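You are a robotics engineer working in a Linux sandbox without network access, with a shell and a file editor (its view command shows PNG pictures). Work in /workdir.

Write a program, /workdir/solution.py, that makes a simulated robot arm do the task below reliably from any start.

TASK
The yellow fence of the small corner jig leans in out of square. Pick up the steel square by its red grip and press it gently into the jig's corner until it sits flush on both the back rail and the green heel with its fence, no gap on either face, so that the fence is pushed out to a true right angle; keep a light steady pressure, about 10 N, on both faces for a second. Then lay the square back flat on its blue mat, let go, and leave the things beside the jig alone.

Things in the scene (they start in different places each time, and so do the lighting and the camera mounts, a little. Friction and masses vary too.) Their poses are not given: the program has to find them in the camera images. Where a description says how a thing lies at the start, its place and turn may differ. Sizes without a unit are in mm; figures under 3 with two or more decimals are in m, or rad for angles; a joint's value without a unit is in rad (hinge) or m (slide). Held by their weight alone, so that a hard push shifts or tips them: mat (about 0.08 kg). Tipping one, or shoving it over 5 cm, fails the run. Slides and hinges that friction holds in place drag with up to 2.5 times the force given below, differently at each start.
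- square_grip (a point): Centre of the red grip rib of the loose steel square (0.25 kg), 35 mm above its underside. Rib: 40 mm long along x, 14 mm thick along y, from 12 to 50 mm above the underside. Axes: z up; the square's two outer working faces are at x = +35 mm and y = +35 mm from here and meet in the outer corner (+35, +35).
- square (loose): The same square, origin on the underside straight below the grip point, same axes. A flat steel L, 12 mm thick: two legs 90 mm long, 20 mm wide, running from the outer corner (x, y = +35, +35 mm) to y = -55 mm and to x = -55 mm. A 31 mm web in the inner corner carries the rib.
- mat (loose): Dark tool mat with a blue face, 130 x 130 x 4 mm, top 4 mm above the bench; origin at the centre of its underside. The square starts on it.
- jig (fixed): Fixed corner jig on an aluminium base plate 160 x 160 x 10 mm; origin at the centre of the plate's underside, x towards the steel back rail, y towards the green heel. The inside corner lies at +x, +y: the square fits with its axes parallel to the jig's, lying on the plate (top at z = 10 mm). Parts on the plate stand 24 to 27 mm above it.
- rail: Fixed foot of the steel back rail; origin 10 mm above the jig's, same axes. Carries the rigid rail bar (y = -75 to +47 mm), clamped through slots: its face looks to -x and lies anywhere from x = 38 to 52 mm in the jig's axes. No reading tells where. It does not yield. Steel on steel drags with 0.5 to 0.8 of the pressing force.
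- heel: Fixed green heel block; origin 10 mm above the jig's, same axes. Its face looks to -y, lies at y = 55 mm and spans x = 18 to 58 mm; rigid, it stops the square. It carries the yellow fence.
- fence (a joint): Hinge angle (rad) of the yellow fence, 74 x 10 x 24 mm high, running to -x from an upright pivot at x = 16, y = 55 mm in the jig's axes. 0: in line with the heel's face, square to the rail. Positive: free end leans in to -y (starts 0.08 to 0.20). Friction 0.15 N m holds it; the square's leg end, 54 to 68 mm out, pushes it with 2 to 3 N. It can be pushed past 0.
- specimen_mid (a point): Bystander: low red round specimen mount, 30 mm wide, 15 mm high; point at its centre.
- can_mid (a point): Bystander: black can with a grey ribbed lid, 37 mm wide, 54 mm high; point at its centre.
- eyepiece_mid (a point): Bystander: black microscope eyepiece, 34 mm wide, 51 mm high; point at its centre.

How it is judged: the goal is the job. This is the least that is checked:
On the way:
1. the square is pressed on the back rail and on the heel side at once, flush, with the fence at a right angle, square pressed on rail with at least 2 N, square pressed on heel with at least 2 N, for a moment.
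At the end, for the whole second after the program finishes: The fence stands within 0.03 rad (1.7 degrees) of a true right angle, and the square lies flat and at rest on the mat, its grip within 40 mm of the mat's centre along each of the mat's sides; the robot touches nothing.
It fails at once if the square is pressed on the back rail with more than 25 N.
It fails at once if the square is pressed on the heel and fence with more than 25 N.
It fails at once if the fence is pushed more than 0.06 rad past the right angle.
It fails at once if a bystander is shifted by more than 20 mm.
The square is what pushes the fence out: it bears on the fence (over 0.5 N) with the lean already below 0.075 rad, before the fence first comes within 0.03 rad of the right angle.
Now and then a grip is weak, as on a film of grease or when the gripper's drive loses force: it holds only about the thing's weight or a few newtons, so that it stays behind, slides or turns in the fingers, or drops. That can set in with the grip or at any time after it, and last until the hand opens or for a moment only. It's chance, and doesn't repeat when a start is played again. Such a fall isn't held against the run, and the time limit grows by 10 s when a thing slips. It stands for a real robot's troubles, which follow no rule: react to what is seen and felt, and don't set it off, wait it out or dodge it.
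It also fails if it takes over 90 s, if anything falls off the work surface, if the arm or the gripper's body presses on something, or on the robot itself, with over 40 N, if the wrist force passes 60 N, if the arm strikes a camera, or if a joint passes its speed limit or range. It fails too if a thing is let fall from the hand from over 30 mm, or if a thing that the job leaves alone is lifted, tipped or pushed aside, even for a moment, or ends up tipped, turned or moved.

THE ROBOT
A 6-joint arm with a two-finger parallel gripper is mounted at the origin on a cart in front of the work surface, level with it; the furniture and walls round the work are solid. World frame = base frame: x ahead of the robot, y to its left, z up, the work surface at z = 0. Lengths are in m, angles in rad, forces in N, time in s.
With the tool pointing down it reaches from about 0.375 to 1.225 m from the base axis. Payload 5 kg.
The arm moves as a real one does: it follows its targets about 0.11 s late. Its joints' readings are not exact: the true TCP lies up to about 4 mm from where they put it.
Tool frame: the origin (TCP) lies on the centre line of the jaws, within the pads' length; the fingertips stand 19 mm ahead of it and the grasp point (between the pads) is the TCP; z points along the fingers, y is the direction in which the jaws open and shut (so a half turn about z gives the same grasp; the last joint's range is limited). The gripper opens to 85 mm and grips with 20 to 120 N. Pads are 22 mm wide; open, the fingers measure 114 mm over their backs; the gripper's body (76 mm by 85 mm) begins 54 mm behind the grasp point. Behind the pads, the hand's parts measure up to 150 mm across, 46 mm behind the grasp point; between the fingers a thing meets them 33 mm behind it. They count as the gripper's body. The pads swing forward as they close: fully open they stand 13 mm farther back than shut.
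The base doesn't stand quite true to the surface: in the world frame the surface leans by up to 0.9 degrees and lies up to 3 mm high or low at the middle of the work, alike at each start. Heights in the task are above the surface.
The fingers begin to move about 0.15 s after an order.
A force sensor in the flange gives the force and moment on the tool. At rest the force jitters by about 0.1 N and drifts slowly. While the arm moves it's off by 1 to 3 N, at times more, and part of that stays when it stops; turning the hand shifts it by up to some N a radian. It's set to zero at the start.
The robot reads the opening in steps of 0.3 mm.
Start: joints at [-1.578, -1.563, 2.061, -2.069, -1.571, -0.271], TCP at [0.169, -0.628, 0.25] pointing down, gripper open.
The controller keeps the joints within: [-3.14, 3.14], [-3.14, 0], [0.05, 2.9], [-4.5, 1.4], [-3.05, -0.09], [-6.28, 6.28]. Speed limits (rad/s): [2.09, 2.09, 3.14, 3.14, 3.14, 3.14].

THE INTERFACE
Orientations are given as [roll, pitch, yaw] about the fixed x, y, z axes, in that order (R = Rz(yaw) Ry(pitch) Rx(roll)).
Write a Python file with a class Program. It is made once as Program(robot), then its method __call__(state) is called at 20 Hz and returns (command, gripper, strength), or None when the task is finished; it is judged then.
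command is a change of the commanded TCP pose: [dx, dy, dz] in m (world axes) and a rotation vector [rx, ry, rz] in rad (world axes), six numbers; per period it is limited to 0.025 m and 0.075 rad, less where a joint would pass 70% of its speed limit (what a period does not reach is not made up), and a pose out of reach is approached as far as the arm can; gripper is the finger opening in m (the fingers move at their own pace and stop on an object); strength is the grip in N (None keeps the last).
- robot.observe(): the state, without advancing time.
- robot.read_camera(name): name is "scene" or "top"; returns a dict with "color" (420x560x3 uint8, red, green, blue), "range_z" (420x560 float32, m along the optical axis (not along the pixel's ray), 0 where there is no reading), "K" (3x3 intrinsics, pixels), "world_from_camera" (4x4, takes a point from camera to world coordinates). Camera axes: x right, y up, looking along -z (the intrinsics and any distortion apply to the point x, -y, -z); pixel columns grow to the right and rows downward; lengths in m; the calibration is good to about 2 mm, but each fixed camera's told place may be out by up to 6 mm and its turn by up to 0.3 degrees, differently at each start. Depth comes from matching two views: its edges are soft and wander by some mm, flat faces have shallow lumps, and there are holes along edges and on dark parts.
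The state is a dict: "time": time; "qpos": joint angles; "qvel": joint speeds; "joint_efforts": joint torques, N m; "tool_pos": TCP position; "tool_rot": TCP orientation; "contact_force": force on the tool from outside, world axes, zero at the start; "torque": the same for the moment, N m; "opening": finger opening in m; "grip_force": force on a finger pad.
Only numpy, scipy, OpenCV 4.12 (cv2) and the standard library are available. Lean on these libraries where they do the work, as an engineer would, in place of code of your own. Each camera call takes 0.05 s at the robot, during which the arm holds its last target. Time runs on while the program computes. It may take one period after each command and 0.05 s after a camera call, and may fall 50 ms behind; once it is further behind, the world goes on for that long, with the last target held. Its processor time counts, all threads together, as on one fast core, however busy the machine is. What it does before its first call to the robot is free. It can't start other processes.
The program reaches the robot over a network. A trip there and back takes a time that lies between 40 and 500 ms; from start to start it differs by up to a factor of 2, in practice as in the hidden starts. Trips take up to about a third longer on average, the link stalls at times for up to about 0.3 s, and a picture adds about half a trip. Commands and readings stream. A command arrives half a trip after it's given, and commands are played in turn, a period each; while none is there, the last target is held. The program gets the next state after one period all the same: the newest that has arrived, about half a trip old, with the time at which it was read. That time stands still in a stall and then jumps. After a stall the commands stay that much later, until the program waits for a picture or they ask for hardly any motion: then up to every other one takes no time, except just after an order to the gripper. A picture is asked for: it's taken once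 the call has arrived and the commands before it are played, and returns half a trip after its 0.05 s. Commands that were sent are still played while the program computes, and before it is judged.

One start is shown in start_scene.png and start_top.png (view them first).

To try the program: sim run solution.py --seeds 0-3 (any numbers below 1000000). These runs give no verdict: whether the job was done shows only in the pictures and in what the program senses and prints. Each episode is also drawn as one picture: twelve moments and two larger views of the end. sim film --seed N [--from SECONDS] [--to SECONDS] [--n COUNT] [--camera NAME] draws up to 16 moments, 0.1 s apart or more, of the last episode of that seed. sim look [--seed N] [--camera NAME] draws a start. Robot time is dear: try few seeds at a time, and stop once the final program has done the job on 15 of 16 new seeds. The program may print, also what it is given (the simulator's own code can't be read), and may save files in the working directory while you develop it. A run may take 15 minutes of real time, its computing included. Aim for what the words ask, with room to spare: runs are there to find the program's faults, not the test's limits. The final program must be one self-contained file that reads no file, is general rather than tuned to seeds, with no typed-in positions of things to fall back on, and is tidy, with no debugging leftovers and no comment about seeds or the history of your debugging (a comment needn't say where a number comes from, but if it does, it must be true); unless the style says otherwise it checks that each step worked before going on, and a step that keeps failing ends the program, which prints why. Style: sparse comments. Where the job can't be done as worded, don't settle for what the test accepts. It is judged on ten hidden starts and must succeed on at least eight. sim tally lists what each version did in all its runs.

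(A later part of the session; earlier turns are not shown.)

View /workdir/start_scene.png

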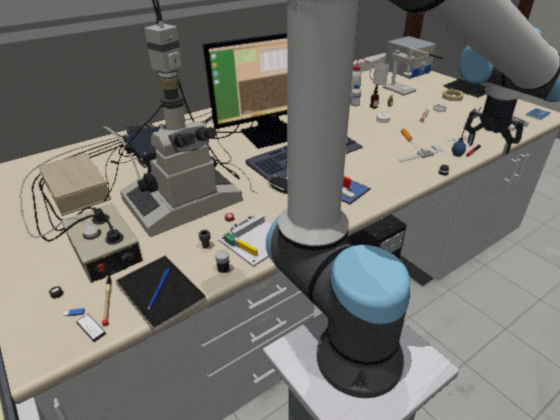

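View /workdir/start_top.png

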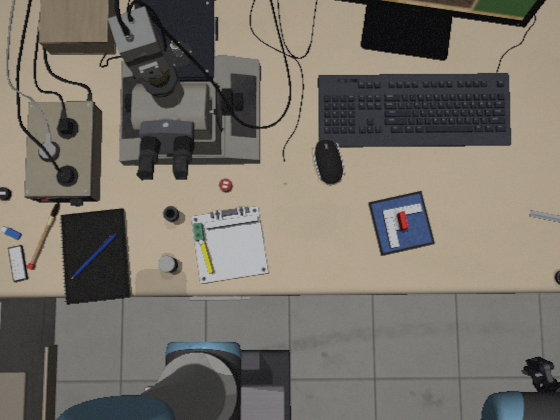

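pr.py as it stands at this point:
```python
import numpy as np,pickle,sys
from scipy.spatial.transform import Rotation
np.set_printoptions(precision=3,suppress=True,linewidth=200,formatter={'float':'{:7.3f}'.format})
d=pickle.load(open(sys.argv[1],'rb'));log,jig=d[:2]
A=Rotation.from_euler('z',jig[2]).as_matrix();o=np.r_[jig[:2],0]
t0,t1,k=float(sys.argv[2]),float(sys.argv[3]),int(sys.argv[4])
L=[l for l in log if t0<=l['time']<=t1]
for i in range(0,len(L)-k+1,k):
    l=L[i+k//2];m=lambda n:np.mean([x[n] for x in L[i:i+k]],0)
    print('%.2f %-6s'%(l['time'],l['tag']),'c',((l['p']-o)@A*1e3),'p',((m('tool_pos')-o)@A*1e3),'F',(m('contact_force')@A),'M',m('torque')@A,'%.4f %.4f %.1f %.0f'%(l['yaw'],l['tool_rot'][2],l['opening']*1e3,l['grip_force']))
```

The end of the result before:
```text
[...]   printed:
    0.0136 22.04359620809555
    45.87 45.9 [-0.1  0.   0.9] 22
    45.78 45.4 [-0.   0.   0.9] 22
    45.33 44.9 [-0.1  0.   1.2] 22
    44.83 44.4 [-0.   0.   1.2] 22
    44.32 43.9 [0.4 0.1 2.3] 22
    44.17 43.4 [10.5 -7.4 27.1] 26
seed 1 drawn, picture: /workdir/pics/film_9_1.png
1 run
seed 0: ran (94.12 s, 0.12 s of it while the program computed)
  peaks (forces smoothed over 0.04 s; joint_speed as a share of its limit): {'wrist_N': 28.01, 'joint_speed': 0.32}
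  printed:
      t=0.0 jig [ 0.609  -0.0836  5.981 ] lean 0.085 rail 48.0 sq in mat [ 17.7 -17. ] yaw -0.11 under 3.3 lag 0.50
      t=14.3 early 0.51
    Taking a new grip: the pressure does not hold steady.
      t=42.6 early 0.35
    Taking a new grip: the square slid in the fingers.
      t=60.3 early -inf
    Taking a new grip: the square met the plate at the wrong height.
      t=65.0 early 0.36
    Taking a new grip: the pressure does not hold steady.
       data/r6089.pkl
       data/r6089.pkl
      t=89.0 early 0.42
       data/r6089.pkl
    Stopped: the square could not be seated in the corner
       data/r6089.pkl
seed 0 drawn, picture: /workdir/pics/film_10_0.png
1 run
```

```bash
cd /workdir; python3 pl.py data/r6089.pkl 0 66;  python3 pr.py data/r6089.pkl 12 40 4
```

View /workdir/a.png

```text
12.12 touch_down c [ -3.000   1.748  61.540] p [ -3.228   1.769  72.320] F [ -8.153  -6.080  -2.932] M [ -0.203   0.317   0.059] -0.3021 -0.3021 13.6 21
12.33 touch_down c [ -3.000   1.748  57.150] p [ -3.228   1.770  67.375] F [ -8.517  -5.515  -2.703] M [ -0.198   0.326   0.061] -0.3021 -0.3021 13.6 21
12.53 touch_down c [ -3.000   1.748  55.496] p [ -3.224   1.773  62.432] F [ -8.683  -5.314  -2.576] M [ -0.198   0.316   0.057] -0.3021 -0.3021 13.6 21
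12.73 touch_down c [ -3.000   1.747  55.436] p [ -3.250   1.770  57.895] F [ -8.802  -5.917  -2.845] M [ -0.198   0.317   0.061] -0.3021 -0.3022 13.6 21
12.93 touch_down c [ -2.996   1.744  54.699] p [ -3.262   1.771  55.594] F [ -8.360  -5.774  -2.915] M [ -0.201   0.308   0.056] -0.3021 -0.3021 13.6 21
13.12 touch_down c [ -2.996   1.744  54.553] p [ -3.236   1.770  55.242] F [ -8.166  -5.943  -2.776] M [ -0.201   0.308   0.055] -0.3021 -0.3021 13.6 21
13.33 touch_down c [ -2.993   1.741  53.939] p [ -3.221   1.767  54.780] F [ -8.311  -6.069  -2.876] M [ -0.209   0.312   0.055] -0.3021 -0.3022 13.6 21
13.50 touch_down c [ -2.992   1.740  53.693] p [ -3.230   1.765  54.385] F [ -8.667  -5.963  -2.815] M [ -0.207   0.324   0.059] -0.3021 -0.3021 13.6 21
13.73 touch_down c [ -2.989   1.738  53.156] p [ -3.219   1.761  53.933] F [ -8.444  -5.832  -2.650] M [ -0.211   0.318   0.056] -0.3021 -0.3021 13.6 21
13.93 touch_down c [ -2.988   1.736  52.839] p [ -3.230   1.768  53.532] F [ -8.566  -5.921  -2.554] M [ -0.207   0.316   0.056] -0.3021 -0.3021 13.6 21
14.12 touch_down c [ -2.986   1.734  52.449] p [ -3.186   1.754  53.154] F [ -8.857  -5.924  -1.393] M [ -0.192   0.431   0.065] -0.3021 -0.3022 13.6 22
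14.33 -      c [ -2.986   1.734  53.897] p [ -2.984   1.741  52.925] F [-10.018  -5.896   3.823] M [ -0.043   0.867   0.090] -0.3021 -0.3021 13.6 22
14.53 -      c [ -2.986   1.734  53.897] p [ -2.663   1.726  52.924] F [ -9.675  -5.687   7.995] M [  0.041   0.904   0.078] -0.3021 -0.3021 13.6 23
14.73 -      c [ -2.986   1.734  53.897] p [ -2.833   1.721  53.370] F [ -8.192  -6.118  -1.085] M [ -0.157   0.296   0.049] -0.3021 -0.3022 12.2 97
14.93 -      c [ -2.986   1.734  53.897] p [ -3.200   1.758  53.680] F [ -8.515  -5.971  -3.322] M [ -0.211   0.322   0.060] -0.3021 -0.3021 12.2 97
15.12 meet_rail c [ -1.556   1.734  53.904] p [ -3.218   1.761  53.691] F [ -8.440  -5.923  -3.329] M [ -0.210   0.314   0.059] -0.3021 -0.3021 12.2 97
15.32 meet_rail c [ -1.496   1.734  53.904] p [ -3.178   1.762  53.690] F [ -8.374  -6.095  -3.332] M [ -0.212   0.326   0.056] -0.3021 -0.3021 12.2 97
15.52 meet_rail c [ -0.445   1.734  53.909] p [ -2.287   1.760  53.699] F [ -8.600  -6.106  -3.147] M [ -0.212   0.317   0.061] -0.3021 -0.3021 12.2 97
15.73 meet_rail c [ -0.058   1.734  53.911] p [ -1.718   1.759  53.696] F [ -8.329  -5.899  -3.305] M [ -0.214   0.326   0.059] -0.3021 -0.3021 12.2 97
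15.92 meet_rail c [  0.796   1.734  53.915] p [ -0.995   1.757  53.701] F [ -8.705  -5.714  -3.380] M [ -0.208   0.327   0.062] -0.3021 -0.3022 12.2 97
16.12 meet_rail c [  1.356   1.734  53.918] p [ -0.340   1.757  53.708] F [ -8.794  -5.746  -3.262] M [ -0.202   0.332   0.063] -0.3021 -0.3021 12.2 97
16.30 meet_rail c [  1.985   1.734  53.921] p [  0.314   1.755  53.705] F [ -8.795  -5.955  -3.284] M [ -0.207   0.335   0.063] -0.3021 -0.3021 12.2 97
16.52 meet_rail c [  2.739   1.734  53.924] p [  1.003   1.757  53.710] F [ -8.999  -5.966  -3.263] M [ -0.207   0.335   0.066] -0.3021 -0.3021 12.2 97
16.73 meet_rail c [  3.405   1.734  53.927] p [  1.647   1.761  53.710] F [ -8.996  -5.726  -3.144] M [ -0.205   0.336   0.063] -0.3021 -0.3021 12.2 97
16.93 meet_rail c [  4.097   1.734  53.930] p [  2.360   1.758  53.719] F [ -8.545  -5.746  -3.162] M [ -0.209   0.333   0.063] -0.3021 -0.3021 12.2 97
17.13 meet_rail c [  4.759   1.734  53.933] p [  3.017   1.760  53.719] F [ -8.846  -5.897  -3.020] M [ -0.207   0.335   0.058] -0.3021 -0.3021 12.2 97
17.33 meet_rail c [  5.550   1.734  53.937] p [  3.797   1.760  53.721] F [ -8.725  -5.861  -3.392] M [ -0.211   0.328   0.061] -0.3021 -0.3021 12.2 97
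17.53 meet_rail c [  6.243   1.734  53.940] p [  4.484   1.756  53.724] F [ -8.865  -6.141  -3.801] M [ -0.223   0.333   0.061] -0.3021 -0.3021 12.2 97
17.73 meet_rail c [  6.960   1.734  53.944] p [  5.189   1.758  53.728] F [ -9.209  -6.027  -3.730] M [ -0.222   0.336   0.062] -0.3021 -0.3021 12.2 97
17.92 meet_rail c [  7.587   1.734  53.947] p [  5.876   1.757  53.731] F [ -9.262  -5.808  -3.437] M [ -0.213   0.339   0.062] -0.3021 -0.3022 12.2 97
18.13 meet_rail c [  8.345   1.734  53.950] p [  6.589   1.757  53.733] F [ -8.761  -5.811  -3.353] M [ -0.204   0.332   0.060] -0.3021 -0.3021 12.2 97
18.32 meet_rail c [  8.992   1.734  53.953] p [  7.259   1.757  53.732] F [ -8.911  -6.087  -3.299] M [ -0.215   0.331   0.061] -0.3021 -0.3021 12.2 97
18.53 meet_rail c [  9.738   1.734  53.957] p [  7.989   1.760  53.738] F [ -8.898  -6.145  -3.109] M [ -0.208   0.322   0.058] -0.3021 -0.3021 12.2 97
18.73 meet_rail c [ 10.408   1.734  53.960] p [  8.643   1.760  53.738] F [ -9.014  -5.930  -3.385] M [ -0.211   0.333   0.062] -0.3021 -0.3021 12.2 97
18.92 meet_rail c [ 11.088   1.734  53.963] p [  9.322   1.754  53.742] F [ -8.924  -5.712  -3.266] M [ -0.211   0.328   0.062] -0.3021 -0.3022 12.2 97
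19.12 meet_rail c [ 11.764   1.734  53.966] p [ 10.026   1.758  53.746] F [ -8.694  -6.359  -3.260] M [ -0.212   0.322   0.061] -0.3021 -0.3021 12.2 97
19.31 meet_rail c [ 12.365   1.734  53.969] p [ 10.632   1.759  53.749] F [ -8.962  -5.824  -3.346] M [ -0.208   0.332   0.062] -0.3021 -0.3021 12.2 97
19.53 meet_rail c [ 13.150   1.734  53.972] p [ 11.385   1.759  53.754] F [ -8.817  -5.848  -3.547] M [ -0.208   0.331   0.062] -0.3021 -0.3021 12.2 97
19.73 meet_rail c [ 13.752   1.734  53.975] p [ 12.018   1.760  53.758] F [ -8.838  -5.648  -3.176] M [ -0.201   0.334   0.061] -0.3021 -0.3021 12.2 97
19.92 meet_rail c [ 14.450   1.734  53.978] p [ 12.719   1.756  53.758] F [ -8.899  -5.948  -3.124] M [ -0.205   0.329   0.062] -0.3021 -0.3021 12.2 97
20.10 meet_rail c [ 14.794   1.734  53.980] p [ 13.213   1.768  53.680] F [-10.984  -5.989  -2.669] M [ -0.232   0.992   0.124] -0.3021 -0.3021 12.2 98
20.33 align_on_rail c [ 14.839   1.734  53.980] p [ 13.436   1.789  53.435] F [-18.753  -7.108   3.042] M [ -0.471   3.142   0.177] -0.3021 -0.3021 12.2 99
20.51 align_on_rail c [ 14.839   1.734  53.980] p [ 13.525   1.774  53.381] F [-25.474  -7.846   9.961] M [ -0.659   5.007   0.158] -0.3021 -0.3021 12.2 99
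20.73 align_on_rail c [ 14.839   1.734  53.980] p [ 13.540   1.781  53.385] F [-26.512  -8.140  10.846] M [ -0.695   5.299   0.156] -0.3021 -0.3020 12.2 100
20.93 align_on_rail c [ 14.222   1.734  53.977] p [ 13.542   1.776  53.388] F [-26.421  -8.286  11.173] M [ -0.702   5.310   0.155] -0.2991 -0.3020 12.2 100
21.11 align_on_rail c [ 13.605   1.734  53.974] p [ 13.542   1.775  53.383] F [-26.511  -8.080  10.953] M [ -0.693   5.306   0.159] -0.2960 -0.3021 12.2 100
21.32 align_on_rail c [ 13.605   1.734  53.974] p [ 13.415   1.759  53.428] F [-16.509  -6.722   1.095] M [ -0.421   2.581   0.068] -0.2960 -0.2994 12.2 97
21.52 align_on_rail c [ 13.605   1.734  53.974] p [ 13.197   1.770  53.616] F [-10.488  -5.709  -3.358] M [ -0.244   0.808  -0.028] -0.2960 -0.2962 12.2 97
21.70 align_on_rail c [ 14.524   1.734  53.979] p [ 13.169   1.766  53.627] F [-10.184  -5.920  -3.574] M [ -0.245   0.788  -0.027] -0.2971 -0.2960 12.2 97
21.92 align_on_rail c [ 14.524   1.734  53.979] p [ 13.175   1.763  53.628] F [-10.304  -5.918  -3.213] M [ -0.249   0.798  -0.027] -0.2971 -0.2960 12.2 97
22.13 align_on_rail c [ 14.524   1.734  53.979] p [ 13.384   1.832  53.486] F [-16.131  -5.809   0.626] M [ -0.207   2.443  -0.101] -0.2971 -0.2968 12.2 98
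22.15 align_on_rail c [ 14.524   1.734  53.979] p [ 13.450   1.847  53.402] F [-20.020  -5.942   4.027] M [ -0.231   3.433  -0.088] -0.2971 -0.2969 12.2 99
22.53 align_on_rail c [ 13.281   1.734  53.973] p [ 13.467   1.843  53.402] F [-20.226  -5.933   4.518] M [ -0.200   3.603  -0.073] -0.2975 -0.2971 12.2 99
22.73 align_on_rail c [ 13.281   1.734  53.973] p [ 13.428   1.827  53.421] F [-17.219  -5.995   1.693] M [ -0.185   2.779  -0.061] -0.2975 -0.2971 12.2 99
22.92 align_on_rail c [ 13.281   1.734  53.973] p [ 13.122   1.756  53.684] F [ -8.816  -5.476  -3.166] M [ -0.196   0.381   0.051] -0.2975 -0.2974 12.2 98
23.12 align_on_rail c [ 13.281   1.734  53.973] p [ 13.053   1.758  53.760] F [ -8.885  -5.784  -2.976] M [ -0.198   0.327   0.062] -0.2975 -0.2974 12.2 98
23.32 push_out_fence c [ 13.338   3.348  53.966] p [ 13.051   1.756  53.761] F [ -8.700  -5.624  -3.082] M [ -0.198   0.327   0.062] -0.2975 -0.2975 12.2 98
23.52 push_out_fence c [ 13.394   3.603  53.965] p [ 13.051   1.987  53.760] F [ -8.624  -5.706  -3.163] M [ -0.214   0.321   0.060] -0.2975 -0.2974 12.2 98
23.72 push_out_fence c [ 13.450   4.816  53.960] p [ 13.090   3.091  53.753] F [ -8.791  -6.206  -3.164] M [ -0.209   0.351   0.055] -0.2975 -0.2975 12.2 98
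23.92 push_out_fence c [ 13.498   5.241  53.959] p [ 13.113   3.618  53.730] F [ -8.974  -6.455  -3.310] M [ -0.246   0.442   0.037] -0.2975 -0.2975 12.2 98
24.06 push_out_fence c [ 13.537   6.084  53.955] p [ 13.128   4.443  53.704] F [ -9.269  -6.281  -3.744] M [ -0.259   0.514   0.021] -0.2975 -0.2975 12.2 98
24.33 push_out_fence c [ 13.574   6.629  53.953] p [ 13.137   4.851  53.688] F [ -9.220  -6.576  -3.610] M [ -0.268   0.564   0.007] -0.2975 -0.2975 12.2 98
24.53 push_out_fence c [ 13.602   7.039  53.951] p [ 13.144   5.434  53.664] F [ -9.331  -6.514  -3.346] M [ -0.287   0.630  -0.006] -0.2975 -0.2975 12.2 98
24.72 push_out_fence c [ 13.623   7.872  53.948] p [ 13.164   6.232  53.644] F [-10.006  -6.499  -3.352] M [ -0.295   0.730  -0.021] -0.2975 -0.2975 12.2 98
24.93 push_out_fence c [ 13.635   8.726  53.944] p [ 13.178   7.028  53.621] F [-10.092  -6.399  -3.255] M [ -0.312   0.798  -0.033] -0.2975 -0.2975 12.2 98
25.12 push_out_fence c [ 13.644   9.490  53.941] p [ 13.183   7.811  53.607] F [-10.369  -6.717  -3.380] M [ -0.326   0.834  -0.037] -0.2975 -0.2975 12.2 98
25.32 push_out_fence c [ 13.650  10.228  53.938] p [ 13.181   8.589  53.589] F [-10.174  -6.825  -3.290] M [ -0.330   0.862  -0.041] -0.2975 -0.2975 12.2 98
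25.52 push_out_fence c [ 13.654  11.033  53.934] p [ 13.186   9.368  53.583] F [-10.266  -6.611  -3.210] M [ -0.333   0.881  -0.047] -0.2975 -0.2975 12.2 98
25.72 push_out_fence c [ 13.657  11.756  53.931] p [ 13.177  10.119  53.573] F [-10.619  -6.757  -3.109] M [ -0.337   0.896  -0.055] -0.2975 -0.2975 12.2 98
25.92 push_out_fence c [ 13.658  12.537  53.928] p [ 13.176  10.892  53.565] F [-10.655  -6.837  -3.047] M [ -0.341   0.912  -0.055] -0.2975 -0.2975 12.2 98
26.12 push_out_fence c [ 13.658  13.308  53.924] p [ 13.177  11.656  53.561] F [-10.323  -6.859  -2.930] M [ -0.341   0.924  -0.058] -0.2975 -0.2975 12.2 98
26.32 push_out_fence c [ 13.657  14.046  53.921] p [ 13.173  12.393  53.553] F [-10.508  -7.162  -3.150] M [ -0.350   0.935  -0.059] -0.2975 -0.2975 12.2 98
26.53 push_out_fence c [ 13.654  14.853  53.917] p [ 13.171  13.165  53.548] F [-10.469  -7.024  -3.179] M [ -0.359   0.950  -0.060] -0.2975 -0.2975 12.2 98
26.70 push_out_fence c [ 13.650  15.461  53.915] p [ 13.163  13.877  53.541] F [-10.564  -7.092  -3.340] M [ -0.365   0.957  -0.062] -0.2975 -0.2975 12.2 98
26.92 push_out_fence c [ 13.647  16.304  53.911] p [ 13.159  14.603  53.538] F [-10.700  -7.175  -3.390] M [ -0.368   0.960  -0.064] -0.2975 -0.2975 12.2 98
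27.12 push_out_fence c [ 13.642  16.849  53.909] p [ 13.157  15.131  53.533] F [-10.526  -7.004  -3.467] M [ -0.361   0.959  -0.063] -0.2975 -0.2975 12.2 98
27.33 push_out_fence c [ 13.639  17.338  53.907] p [ 13.148  15.768  53.527] F [-10.657  -6.753  -3.456] M [ -0.364   0.964  -0.063] -0.2975 -0.2975 12.2 98
27.52 push_out_fence c [ 13.634  17.955  53.904] p [ 13.148  16.382  53.526] F [-10.508  -6.602  -3.090] M [ -0.359   0.967  -0.063] -0.2975 -0.2975 12.2 98
27.73 push_out_fence c [ 13.629  18.902  53.900] p [ 13.136  17.261  53.519] F [-10.715  -6.577  -3.311] M [ -0.353   0.972  -0.061] -0.2975 -0.2975 12.2 98
27.93 push_out_fence c [ 13.624  19.542  53.897] p [ 13.137  17.898  53.520] F [-11.148  -7.762  -3.404] M [ -0.615   1.000  -0.041] -0.2975 -0.2975 12.2 98
28.12 push_out_fence c [ 13.599  19.768  53.896] p [ 13.121  18.449  53.513] F [-11.701 -12.207  -2.838] M [ -1.981   1.241   0.036] -0.2975 -0.2977 12.2 98
28.33 push_out_fence c [ 13.560  20.401  53.893] p [ 13.108  18.998  53.510] F [-12.097 -12.512  -2.768] M [ -2.128   1.335   0.079] -0.2975 -0.2977 12.2 98
28.42 push_out_fence c [ 13.522  20.559  53.892] p [ 13.095  19.247  53.505] F [-12.255 -12.436  -2.165] M [ -2.109   1.317   0.096] -0.2975 -0.2977 12.2 98
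28.73 push_out_fence c [ 13.486  21.101  53.889] p [ 13.072  19.670  53.508] F [-11.782 -12.364  -2.579] M [ -2.098   1.286   0.106] -0.2975 -0.2977 12.2 98
28.93 push_out_fence c [ 13.452  21.333  53.888] p [ 13.053  19.988  53.510] F [-11.310 -12.360  -2.716] M [ -2.097   1.261   0.126] -0.2975 -0.2977 12.2 98
29.13 push_out_fence c [ 13.425  21.862  53.886] p [ 13.028  20.434  53.527] F [-11.195 -12.625  -2.520] M [ -2.098   1.186   0.138] -0.2975 -0.2977 12.2 98
29.33 push_out_fence c [ 13.404  22.252  53.884] p [ 12.997  20.905  53.530] F [-10.929 -12.664  -2.796] M [ -2.083   1.135   0.151] -0.2975 -0.2976 12.2 98
29.52 push_out_fence c [ 13.385  22.698  53.882] p [ 12.980  21.328  53.535] F [-10.955 -12.489  -2.829] M [ -2.093   1.108   0.163] -0.2975 -0.2976 12.2 98
29.73 push_out_fence c [ 13.369  23.172  53.880] p [ 12.969  21.808  53.541] F [-10.882 -12.493  -2.891] M [ -2.086   1.090   0.173] -0.2975 -0.2976 12.2 98
29.90 push_out_fence c [ 13.354  23.523  53.878] p [ 12.958  22.218  53.543] F [-10.742 -12.173  -3.037] M [ -2.095   1.070   0.177] -0.2975 -0.2976 12.2 98
30.13 push_out_fence c [ 13.341  23.967  53.876] p [ 12.946  22.682  53.543] F [-10.902 -13.559  -2.845] M [ -2.350   1.066   0.172] -0.2975 -0.2976 12.2 98
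30.33 press_corner c [ 13.328  24.027  53.876] p [ 12.954  22.841  53.559] F [-11.435 -16.912  -1.994] M [ -3.335   1.221   0.142] -0.2975 -0.2978 12.2 98
30.53 press_corner c [ 13.328  24.027  53.876] p [ 12.976  23.011  53.595] F [-12.006 -21.541  -1.339] M [ -4.717   1.431   0.102] -0.2975 -0.2980 12.2 98
30.72 press_corner c [ 13.328  24.027  53.876] p [ 12.976  23.059  53.604] F [-12.161 -22.641  -1.070] M [ -5.100   1.483   0.098] -0.2975 -0.2981 12.2 98
30.93 press_corner c [ 13.328  24.027  53.876] p [ 12.980  23.060  53.608] F [-12.051 -22.843  -1.000] M [ -5.133   1.484   0.104] -0.2975 -0.2981 12.2 98
31.13 press_corner c [ 14.114  23.386  53.882] p [ 12.977  23.064  53.606] F [-12.157 -22.788  -1.080] M [ -5.132   1.484   0.104] -0.2975 -0.2981 12.2 98
31.32 press_corner c [ 14.114  23.386  53.882] p [ 13.042  22.987  53.577] F [-13.688 -21.155  -0.081] M [ -4.735   1.920   0.070] -0.2975 -0.2981 12.2 98
31.53 press_corner c [ 14.114  23.386  53.882] p [ 13.228  22.812  53.447] F [-19.888 -17.788   5.619] M [ -3.562   3.613  -0.030] -0.2975 -0.2979 12.2 99
31.73 press_corner c [ 13.942  23.286  53.882] p [ 13.240  22.802  53.439] F [-20.461 -17.625   5.958] M [ -3.512   3.720  -0.059] -0.2975 -0.2979 12.2 99
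31.82 press_corner c [ 13.942  23.286  53.882] p [ 13.246  22.807  53.445] F [-20.186 -17.488   6.207] M [ -3.514   3.718  -0.051] -0.2975 -0.2979 12.2 99
32.12 press_corner c [ 13.942  23.286  53.882] p [ 13.236  22.799  53.438] F [-20.331 -17.436   5.814] M [ -3.492   3.663  -0.056] -0.2975 -0.2979 12.2 99
32.33 press_corner c [ 13.942  23.286  53.882] p [ 13.203  22.780  53.446] F [-17.254 -16.028   2.408] M [ -3.148   2.805  -0.042] -0.2975 -0.2979 12.2 99
32.53 press_corner c [ 14.199  23.324  53.883] p [ 13.201  22.775  53.447] F [-16.616 -15.805   2.108] M [ -3.093   2.717  -0.043] -0.2975 -0.2978 12.2 99
32.73 press_corner c [ 14.199  23.324  53.883] p [ 13.207  22.779  53.441] F [-17.361 -16.114   2.914] M [ -3.128   2.911  -0.042] -0.2975 -0.2978 12.2 99
32.91 press_corner c [ 14.199  23.324  53.883] p [ 13.251  22.815  53.416] F [-21.318 -16.550   6.828] M [ -3.203   3.971  -0.046] -0.2975 -0.2978 12.2 99
33.12 press_corner c [ 14.199  23.324  53.883] p [ 13.255  22.823  53.418] F [-21.467 -16.511   7.130] M [ -3.161   4.010  -0.044] -0.2975 -0.2978 12.2 99
33.33 press_corner c [ 13.903  23.341  53.882] p [ 13.258  22.818  53.417] F [-21.570 -16.413   7.172] M [ -3.159   4.009  -0.041] -0.2975 -0.2978 12.2 99
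33.52 press_corner c [ 13.903  23.341  53.882] p [ 13.232  22.821  53.421] F [-19.615 -16.388   5.180] M [ -3.143   3.482  -0.033] -0.2975 -0.2978 12.2 99
33.72 press_corner c [ 13.903  23.341  53.882] p [ 13.192  22.816  53.433] F [-15.721 -16.006   0.893] M [ -3.098   2.440  -0.004] -0.2975 -0.2978 12.2 99
33.92 press_corner c [ 14.093  23.361  53.882] p [ 13.189  22.818  53.432] F [-15.766 -16.088   0.831] M [ -3.096   2.433  -0.003] -0.2975 -0.2978 12.2 99
34.13 press_corner c [ 14.283  23.380  53.883] p [ 13.189  22.821  53.432] F [-15.908 -16.113   0.773] M [ -3.098   2.435  -0.001] -0.2975 -0.2978 12.2 99
34.32 press_corner c [ 14.283  23.380  53.883] p [ 13.230  22.841  53.426] F [-19.057 -16.525   4.432] M [ -3.185   3.373  -0.029] -0.2975 -0.2978 12.2 99
34.53 press_corner c [ 14.283  23.380  53.883] p [ 13.275  22.855  53.408] F [-23.003 -16.988   8.573] M [ -3.277   4.430  -0.062] -0.2975 -0.2978 12.2 100
34.73 press_corner c [ 13.808  23.357  53.881] p [ 13.282  22.853  53.413] F [-22.921 -17.139   8.502] M [ -3.278   4.424  -0.061] -0.2975 -0.2978 12.2 100
34.93 press_corner c [ 13.808  23.357  53.881] p [ 13.275  22.855  53.412] F [-22.982 -16.824   8.545] M [ -3.276   4.422  -0.057] -0.2975 -0.2978 12.2 100
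35.12 press_corner c [ 13.808  23.357  53.881] p [ 13.205  22.828  53.431] F [-15.782 -16.502   0.839] M [ -3.156   2.520  -0.017] -0.2975 -0.2979 12.2 98
35.33 press_corner c [ 13.808  23.357  53.881] p [ 13.181  22.804  53.437] F [-13.621 -16.209  -1.536] M [ -3.161   1.851  -0.004] -0.2975 -0.2979 12.2 98
35.52 press_corner c [ 14.436  23.372  53.884] p [ 13.181  22.806  53.438] F [-13.510 -16.398  -1.439] M [ -3.169   1.855  -0.003] -0.2975 -0.2979 12.2 98
35.73 press_corner c [ 14.436  23.372  53.884] p [ 13.179  22.805  53.433] F [-13.522 -16.475  -1.336] M [ -3.170   1.858  -0.005] -0.2975 -0.2979 12.2 98
35.92 press_corner c [ 14.436  23.372  53.884] p [ 13.271  22.836  53.402] F [-22.440 -17.221   7.782] M [ -3.317   4.223  -0.066] -0.2975 -0.2978 12.2 100
36.13 press_corner c [ 14.436  23.372  53.884] p [ 13.313  22.854  53.392] F [-25.722 -17.489  11.392] M [ -3.334   5.141  -0.089] -0.2975 -0.2978 12.2 100
36.33 press_corner c [ 13.659  23.332  53.881] p [ 13.313  22.852  53.393] F [-25.684 -17.234  11.214] M [ -3.330   5.133  -0.090] -0.2975 -0.2978 12.2 100
36.50 press_corner c [ 13.659  23.332  53.881] p [ 13.314  22.852  53.392] F [-25.526 -17.121  11.245] M [ -3.328   5.130  -0.086] -0.2975 -0.2978 12.2 100
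36.72 press_corner c [ 13.659  23.332  53.881] p [ 13.210  22.809  53.429] F [-15.667 -16.358   0.455] M [ -3.107   2.394  -0.034] -0.2975 -0.2979 12.2 98
36.93 press_corner c [ 13.659  23.332  53.881] p [ 13.154  22.790  53.468] F [-11.123 -15.423  -3.755] M [ -3.061   1.179  -0.034] -0.2975 -0.2979 12.2 98
37.11 press_corner c [ 14.574  23.380  53.885] p [ 13.156  22.787  53.468] F [-11.284 -15.890  -3.657] M [ -3.065   1.185  -0.036] -0.2975 -0.2979 12.2 98
37.33 press_corner c [ 14.574  23.380  53.885] p [ 13.154  22.793  53.466] F [-11.082 -15.742  -3.648] M [ -3.070   1.191  -0.036] -0.2975 -0.2979 12.2 98
37.51 press_corner c [ 14.574  23.380  53.885] p [ 13.289  22.834  53.409] F [-23.138 -17.240   8.863] M [ -3.370   4.478  -0.076] -0.2975 -0.2978 12.2 100
37.73 press_corner c [ 14.574  23.380  53.885] p [ 13.346  22.844  53.376] F [-28.107 -17.821  13.640] M [ -3.448   5.802  -0.101] -0.2975 -0.2978 12.2 100
37.93 -      c [ 12.949  22.832  53.879] p [ 13.346  22.848  53.376] F [-28.247 -17.924  13.496] M [ -3.447   5.789  -0.098] -0.2975 -0.2978 12.2 100
38.13 regrip c [  9.574  20.301  53.875] p [ 13.331  22.839  53.380] F [-26.339 -17.550  11.530] M [ -3.394   5.286  -0.083] -0.2975 -0.2978 12.2 100
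38.33 regrip c [  9.574  20.301  53.875] p [ 12.585  22.433  53.561] F [ -9.272 -10.075  -2.989] M [ -1.341   0.701   0.021] -0.2975 -0.2977 12.2 98
38.52 regrip c [  9.574  20.301  53.875] p [  9.854  20.709  53.648] F [ -8.263  -5.811  -2.234] M [ -0.218   0.345   0.056] -0.2975 -0.2975 12.2 98
38.73 regrip c [  9.574  20.301  52.768] p [  9.563  20.312  53.853] F [ -8.226  -5.784  -0.122] M [ -0.194   0.308   0.057] -0.2975 -0.2975 23.9 0
38.93 regrip c [  9.574  20.301  52.768] p [  9.578  20.304  53.843] F [ -8.314  -5.706  -0.222] M [ -0.193   0.308   0.054] -0.2975 -0.2974 23.9 0
39.13 regrip c [  9.574  20.301  52.768] p [  9.572  20.301  53.024] F [ -8.433  -5.513  -0.142] M [ -0.188   0.314   0.060] -0.2975 -0.2975 23.9 0
39.32 regrip c [  9.574  20.301  52.768] p [  9.569  20.304  52.772] F [ -8.847  -5.447   0.196] M [ -0.184   0.315   0.060] -0.2975 -0.2975 23.9 0
39.52 regrip c [  9.574  20.301  52.768] p [  9.576  20.300  52.771] F [ -8.710  -5.486   0.156] M [ -0.188   0.319   0.061] -0.2975 -0.2974 23.9 0
39.73 regrip c [  9.574  20.301  52.768] p [  9.572  20.299  52.767] F [ -8.524  -5.362   0.271] M [ -0.184   0.317   0.062] -0.2975 -0.2974 23.9 0
39.93 regrip c [  9.574  20.301  52.768] p [  9.607  20.292  52.800] F [ -8.280  -5.424   0.663] M [ -0.136   0.287   0.065] -0.2975 -0.2975 13.6 22
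```

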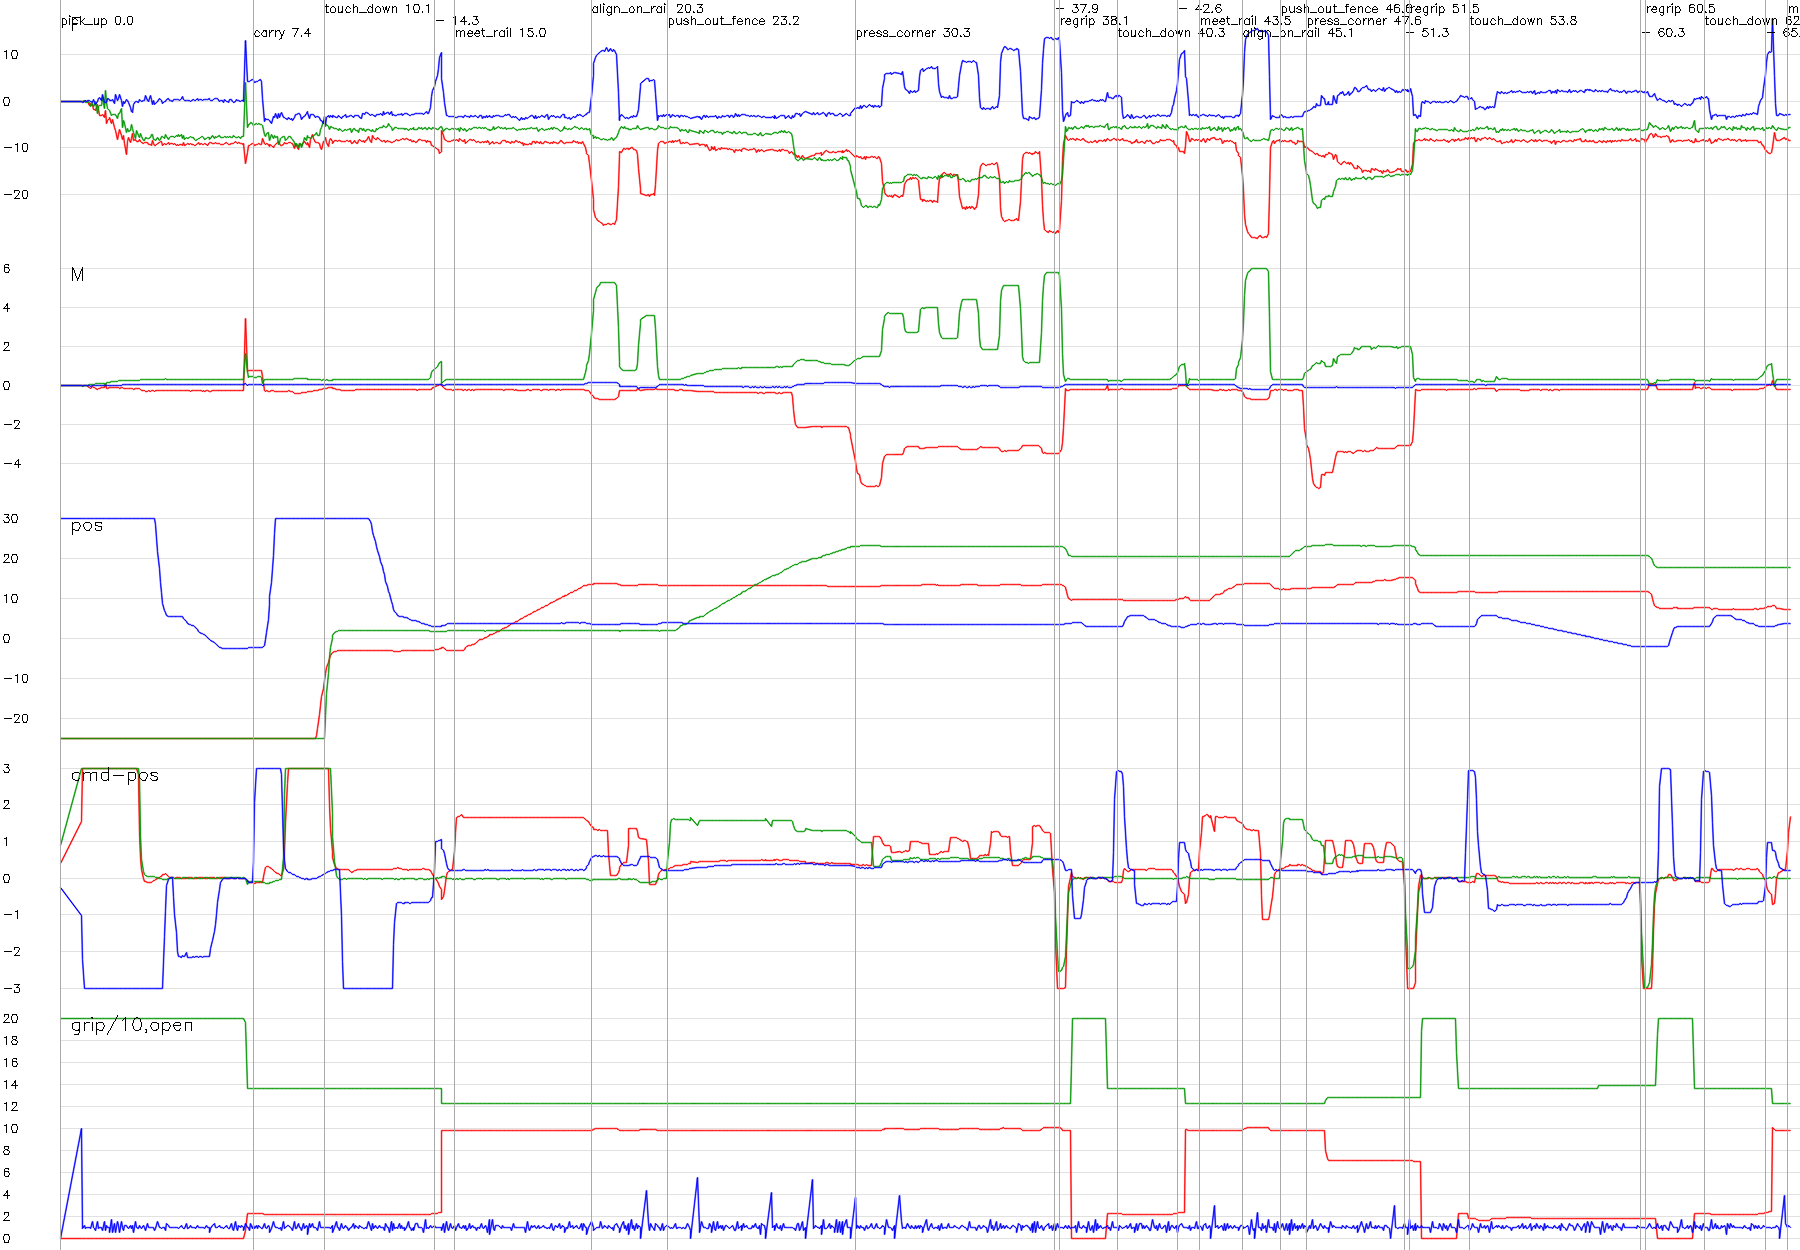

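```bash
cd /workdir; cat solution.py > fuse.py; cat >> fuse.py <<'E'
_P=Program
class Program(_P):
    def run(s):
        s.look(s.read_layout)
        yield from s.pick_up()
        base=s.tilt; a=s.square_yaw
        for name,ax,st in (('roll',[np.cos(a),np.sin(a),0],20),('roll',[np.cos(a),np.sin(a),0],80),('both',[np.cos(a)+np.sin(a),np.sin(a)-np.cos(a),0],20)):
            yield from s.go_to_height(.056); s.strength=st
            for u in np.linspace(0,1,10):
                s.tilt=base*Rotation.from_rotvec(np.array(ax)*.08*u); yield
            yield from s.go_to_height(.051 if name=='roll' else .052); yield from s.tare()
            print(name,st)
            for i in range(130):
                s.target=s.target-[0,0,.00006]; yield
                if i%7==0: print(round(s.height(s.state['tool_pos'])*1e3,2),round(s.height(s.target)*1e3,2),s.load()[0].round(1),round(s.state['grip_force']))
                if s.load()[0][2]>28: break
            yield from s.go_to_height(.056)
            for u in np.linspace(1,0,10):
                s.tilt=base*Rotation.from_rotvec(np.array(ax)*.08*u); yield
E
sim run fuse.py --seeds 1; python3 pr.py data/r6089.pkl 47.3 49 1 | cut -c1-20,70-;python3 pr.py data/r6089.pkl 50.8 55 2| cut -c1-20,70-
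```

```text
seed 1: ran (25.99 s, 0.06 s of it while the program computed)
  peaks (forces smoothed over 0.04 s; joint_speed as a share of its limit): {'wrist_N': 55.33, 'joint_speed': 0.33}
  printed:
    roll 20
    50.88 50.94 [-0.  0.  0.] 22
    50.74 50.52 [ 0.  -0.  -0.3] 22
    50.31 50.1 [0.  0.  0.1] 22
    49.96 49.68 [ 1.2 -0.7  3.3] 21
    49.54 49.26 [ 1.2 -0.8  3.1] 21
    49.13 48.84 [ 1.2 -0.9  3.3] 21
    48.71 48.42 [ 1.1 -0.9  3.4] 21
    48.29 48.0 [ 1.2 -0.9  3.6] 22
    47.87 47.58 [ 1.2 -1.   3.7] 22
    47.46 47.16 [ 1.2 -1.1  3.3] 22
    47.08 46.74 [ 0.5 -1.6  4.3] 22
    46.67 46.32 [ 0.3 -1.9  4.2] 23
    46.25 45.9 [ 0.2 -2.   4.9] 23
    45.84 45.48 [ 0.3 -2.1  4.8] 23
    45.41 45.06 [ 0.3 -2.2  4.7] 24
    44.99 44.64 [ 0.3 -2.4  5. ] 24
    44.56 44.22 [ 0.3 -2.4  4.5] 25
    44.15 43.8 [ 0.3 -2.4  4.3] 25
    43.72 43.38 [ 0.3 -2.3  4.5] 25
    roll 80
    51.01 50.94 [ 0.1 -0.  -0.3] 84
    50.9 50.52 [ 0.9 -1.   2.3] 84
    50.62 50.1 [ 3.2 -3.7  9.9] 85
    50.39 49.68 [ 6.4 -7.3 19.3] 86
    both 20
    52.6 51.94 [ 0.1  0.1 -0.2] 86
    52.5 51.52 [ 0.2 -0.6  1.4] 86
    52.17 51.1 [-2.8 -0.6  1. ] 86
    51.9 50.68 [-2.3 -1.8  5. ] 87
    51.62 50.26 [-1.7 -3.1  8.8] 87
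    51.27 49.84 [-6.3 -2.2  5. ] 87
    51.0 49.42 [-5.6 -3.5  9.4] 87
    50.74 49.0 [-4.1 -6.7 16.8] 89
    50.44 48.58 [-7.8 -8.5 18.1] 89
    50.22 48.16 [ -5. -13.  29.] 91
seed 1 drawn, picture: /workdir/pics/film_11_1.png
1 run
47.32 push_out_fence53.515] F [ -8.718  -5.991  -3.300] M [ -0.232   0.328   0.063] -0.2967 -0.2967 12.2 97
47.38 push_out_fence53.503] F [ -8.693  -5.774  -3.279] M [ -0.218   0.328   0.061] -0.2967 -0.2967 12.2 97
47.42 push_out_fence53.506] F [ -8.853  -9.301  -2.728] M [ -1.070   0.445  -0.017] -0.2967 -0.2967 12.2 98
47.48 push_out_fence53.514] F [-10.039 -12.782  -2.256] M [ -2.190   0.609  -0.082] -0.2967 -0.2968 12.2 98
47.53 push_out_fence53.516] F [ -9.696 -15.449  -2.252] M [ -2.824   0.711  -0.081] -0.2967 -0.2970 12.2 98
47.56 press_corner c.526] F [ -9.981 -15.490  -2.283] M [ -3.013   0.741  -0.077] -0.2967 -0.2970 12.2 98
47.60 press_corner c.532] F [-10.144 -16.067  -1.956] M [ -3.205   0.783  -0.074] -0.2967 -0.2970 12.2 98
47.66 press_corner c.528] F [-10.639 -16.923  -1.946] M [ -3.448   0.830  -0.075] -0.2967 -0.2971 12.2 98
47.70 press_corner c.529] F [-10.568 -18.252  -1.676] M [ -3.789   0.861  -0.081] -0.2967 -0.2971 12.2 98
47.78 press_corner c.547] F [-10.864 -21.312  -1.458] M [ -4.758   1.020  -0.080] -0.2967 -0.2973 12.2 98
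47.83 press_corner c.550] F [-11.010 -22.039  -1.052] M [ -4.980   1.060  -0.081] -0.2967 -0.2973 12.2 98
47.88 press_corner c.562] F [-11.466 -22.211  -1.263] M [ -5.140   1.129  -0.077] -0.2967 -0.2974 12.2 98
47.93 press_corner c.552] F [-11.278 -22.690  -0.412] M [ -5.206   1.183  -0.075] -0.2967 -0.2974 12.2 98
47.97 press_corner c.548] F [-11.338 -23.073  -0.846] M [ -5.218   1.141  -0.074] -0.2967 -0.2974 12.2 98
48.01 press_corner c.553] F [-11.670 -22.922  -0.959] M [ -5.232   1.158  -0.079] -0.2967 -0.2974 12.2 98
48.08 press_corner c.560] F [-11.583 -22.919  -0.807] M [ -5.229   1.162  -0.072] -0.2967 -0.2974 12.2 98
48.13 press_corner c.613] F [-11.942 -21.324   1.139] M [ -4.564   1.278  -0.072] -0.2967 -0.2974 12.2 98
48.17 press_corner c.618] F [-11.750 -20.966   0.687] M [ -4.559   1.216  -0.078] -0.2967 -0.2973 12.2 98
48.23 press_corner c.626] F [-12.097 -21.113   0.666] M [ -4.575   1.215  -0.076] -0.2967 -0.2973 12.2 98
48.28 press_corner c.614] F [-11.568 -20.574  -0.598] M [ -4.456   0.998  -0.074] -0.2967 -0.2973 12.5 80
48.33 press_corner c.609] F [-11.398 -20.614  -0.590] M [ -4.439   0.996  -0.076] -0.2967 -0.2973 12.8 72
48.38 press_corner c.597] F [-11.220 -20.491  -0.074] M [ -4.447   1.004  -0.076] -0.2967 -0.2973 12.8 71
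48.40 press_corner c.605] F [-11.023 -20.278  -0.604] M [ -4.448   1.007  -0.077] -0.2967 -0.2973 12.8 71
48.48 press_corner c.604] F [-11.286 -20.588  -0.673] M [ -4.451   1.006  -0.078] -0.2967 -0.2973 12.8 71
48.52 press_corner c.594] F [-11.408 -20.567  -0.608] M [ -4.448   1.030  -0.072] -0.2967 -0.2973 12.8 71
48.58 press_corner c.586] F [-12.628 -19.506   1.314] M [ -4.175   1.401  -0.070] -0.2967 -0.2973 12.8 71
48.63 press_corner c.592] F [-11.574 -18.436  -0.012] M [ -3.683   1.214  -0.067] -0.2967 -0.2973 12.8 70
48.68 press_corner c.576] F [-11.699 -17.061  -0.505] M [ -3.448   1.152  -0.060] -0.2967 -0.2972 12.8 70
48.73 press_corner c.560] F [-12.967 -16.894   1.196] M [ -3.387   1.507  -0.078] -0.2967 -0.2972 12.8 71
48.78 press_corner c.549] F [-13.392 -16.682   1.460] M [ -3.374   1.566  -0.094] -0.2967 -0.2972 12.8 71
48.83 press_corner c.547] F [-13.545 -16.862   1.958] M [ -3.379   1.616  -0.082] -0.2967 -0.2972 12.8 71
48.88 press_corner c.554] F [-13.716 -16.690   1.714] M [ -3.381   1.608  -0.089] -0.2967 -0.2972 12.8 71
48.93 press_corner c.546] F [-13.118 -16.711   2.007] M [ -3.381   1.613  -0.097] -0.2967 -0.2972 12.8 71
48.98 press_corner c.553] F [-13.060 -16.832   1.238] M [ -3.390   1.611  -0.091] -0.2967 -0.2972 12.8 71
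50.93 press_corner c.505] F [-15.103 -15.918   2.064] M [ -3.165   1.972  -0.114] -0.2967 -0.2971 12.8 71
51.02 press_corner c.496] F [-14.724 -15.793   2.062] M [ -3.083   1.968  -0.103] -0.2967 -0.2971 12.8 71
51.12 press_corner c.490] F [-14.640 -15.838   2.019] M [ -3.061   1.958  -0.101] -0.2967 -0.2971 12.8 71
51.22 press_corner c.489] F [-15.142 -15.730   2.311] M [ -3.059   2.029  -0.099] -0.2967 -0.2971 12.8 71
51.33 -      c [ 13.F [-14.906 -15.765   2.355] M [ -3.052   2.023  -0.100] -0.2967 -0.2971 12.8 71
51.40 -      c [ 11.F [-15.303 -15.918   2.337] M [ -3.055   2.027  -0.097] -0.2967 -0.2971 12.8 71
51.52 regrip c [ 11.F [-15.181 -15.640   2.373] M [ -3.050   2.028  -0.098] -0.2967 -0.2971 12.8 71
51.62 regrip c [ 11.F [-11.301 -13.711  -1.033] M [ -2.554   1.024  -0.075] -0.2967 -0.2971 12.8 70
51.72 regrip c [ 11.F [ -8.525  -6.152  -2.885] M [ -0.234   0.264   0.053] -0.2967 -0.2968 12.8 70
51.83 regrip c [ 11.F [ -8.268  -6.176  -3.448] M [ -0.241   0.356   0.052] -0.2967 -0.2967 12.8 70
51.93 regrip c [ 11.F [ -8.493  -5.973  -1.879] M [ -0.213   0.315   0.061] -0.2967 -0.2967 18.8 0
52.03 regrip c [ 11.F [ -8.267  -5.880  -0.291] M [ -0.203   0.304   0.054] -0.2967 -0.2967 23.9 0
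52.13 regrip c [ 11.F [ -8.421  -5.850   0.123] M [ -0.202   0.312   0.057] -0.2967 -0.2967 23.9 0
52.23 regrip c [ 11.F [ -8.372  -5.890  -0.105] M [ -0.208   0.311   0.059] -0.2967 -0.2967 23.9 0
52.33 regrip c [ 11.F [ -8.322  -6.049  -0.293] M [ -0.197   0.309   0.053] -0.2967 -0.2967 23.9 0
52.43 regrip c [ 11.F [ -8.579  -6.073  -0.114] M [ -0.210   0.311   0.060] -0.2967 -0.2967 23.9 0
52.52 regrip c [ 11.F [ -8.301  -6.336  -0.092] M [ -0.207   0.314   0.057] -0.2967 -0.2967 23.9 0
52.63 regrip c [ 11.F [ -8.380  -6.107  -0.155] M [ -0.204   0.310   0.059] -0.2967 -0.2967 23.9 0
52.72 regrip c [ 11.F [ -8.375  -6.110  -0.284] M [ -0.205   0.314   0.058] -0.2967 -0.2967 23.9 0
52.83 regrip c [ 11.F [ -8.352  -6.045  -0.094] M [ -0.209   0.313   0.059] -0.2967 -0.2967 23.9 0
52.92 regrip c [ 11.F [ -8.484  -6.149  -0.103] M [ -0.213   0.315   0.055] -0.2967 -0.2967 23.9 0
53.03 regrip c [ 11.F [ -8.656  -6.194  -0.081] M [ -0.207   0.309   0.055] -0.2967 -0.2967 23.9 0
53.13 regrip c [ 11.F [ -8.150  -6.302  -0.150] M [ -0.208   0.312   0.057] -0.2967 -0.2967 23.9 0
53.23 regrip c [ 11.F [ -8.450  -5.834  -0.140] M [ -0.206   0.309   0.061] -0.2967 -0.2967 20.4 0
53.33 regrip c [ 11.F [ -8.241  -6.390   0.273] M [ -0.207   0.287   0.064] -0.2967 -0.2967 13.6 22
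53.43 regrip c [ 11.F [ -8.471  -6.348   1.028] M [ -0.185   0.285   0.058] -0.2967 -0.2967 13.6 22
53.52 regrip c [ 11.F [ -8.198  -6.510   1.071] M [ -0.191   0.285   0.057] -0.2967 -0.2967 13.6 22
53.62 regrip c [ 11.F [ -8.074  -6.460   0.938] M [ -0.188   0.284   0.054] -0.2967 -0.2967 13.6 22
53.73 regrip c [ 11.F [ -7.972  -6.417   0.708] M [ -0.182   0.256   0.058] -0.2967 -0.2967 13.6 18
53.82 touch_down c [51] F [ -8.111  -6.399   0.545] M [ -0.184   0.220   0.058] -0.2967 -0.2967 13.6 18
53.93 touch_down c [56] F [ -7.905  -6.248   0.148] M [ -0.164   0.196   0.057] -0.2967 -0.2967 13.6 18
54.03 touch_down c [27] F [ -8.606  -5.961  -1.635] M [ -0.167   0.281   0.049] -0.2967 -0.2967 13.6 17
54.11 touch_down c [96] F [ -8.055  -5.917  -1.489] M [ -0.150   0.326   0.057] -0.2967 -0.2967 13.6 16
54.23 touch_down c [42] F [ -8.273  -5.687  -1.253] M [ -0.131   0.279   0.056] -0.2967 -0.2967 13.6 16
54.33 touch_down c [84] F [ -7.921  -5.831  -1.621] M [ -0.132   0.244   0.049] -0.2967 -0.2967 13.6 16
54.43 touch_down c [05] F [ -8.074  -5.570  -1.477] M [ -0.127   0.227   0.050] -0.2967 -0.2967 13.6 16
54.51 touch_down c [03] F [ -7.826  -6.016  -1.330] M [ -0.127   0.224   0.047] -0.2967 -0.2967 13.6 16
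54.62 touch_down c [01] F [ -8.268  -5.928  -1.234] M [ -0.137   0.234   0.049] -0.2967 -0.2967 13.6 17
54.72 touch_down c [01] F [ -8.174  -5.923  -1.368] M [ -0.140   0.234   0.052] -0.2967 -0.2967 13.6 17
54.83 touch_down c [47] F [ -8.657  -6.619   1.731] M [ -0.255   0.435   0.073] -0.2967 -0.2967 13.6 18
54.93 touch_down c [21] F [ -8.497  -6.379   1.691] M [ -0.206   0.342   0.079] -0.2967 -0.2967 13.6 18
```

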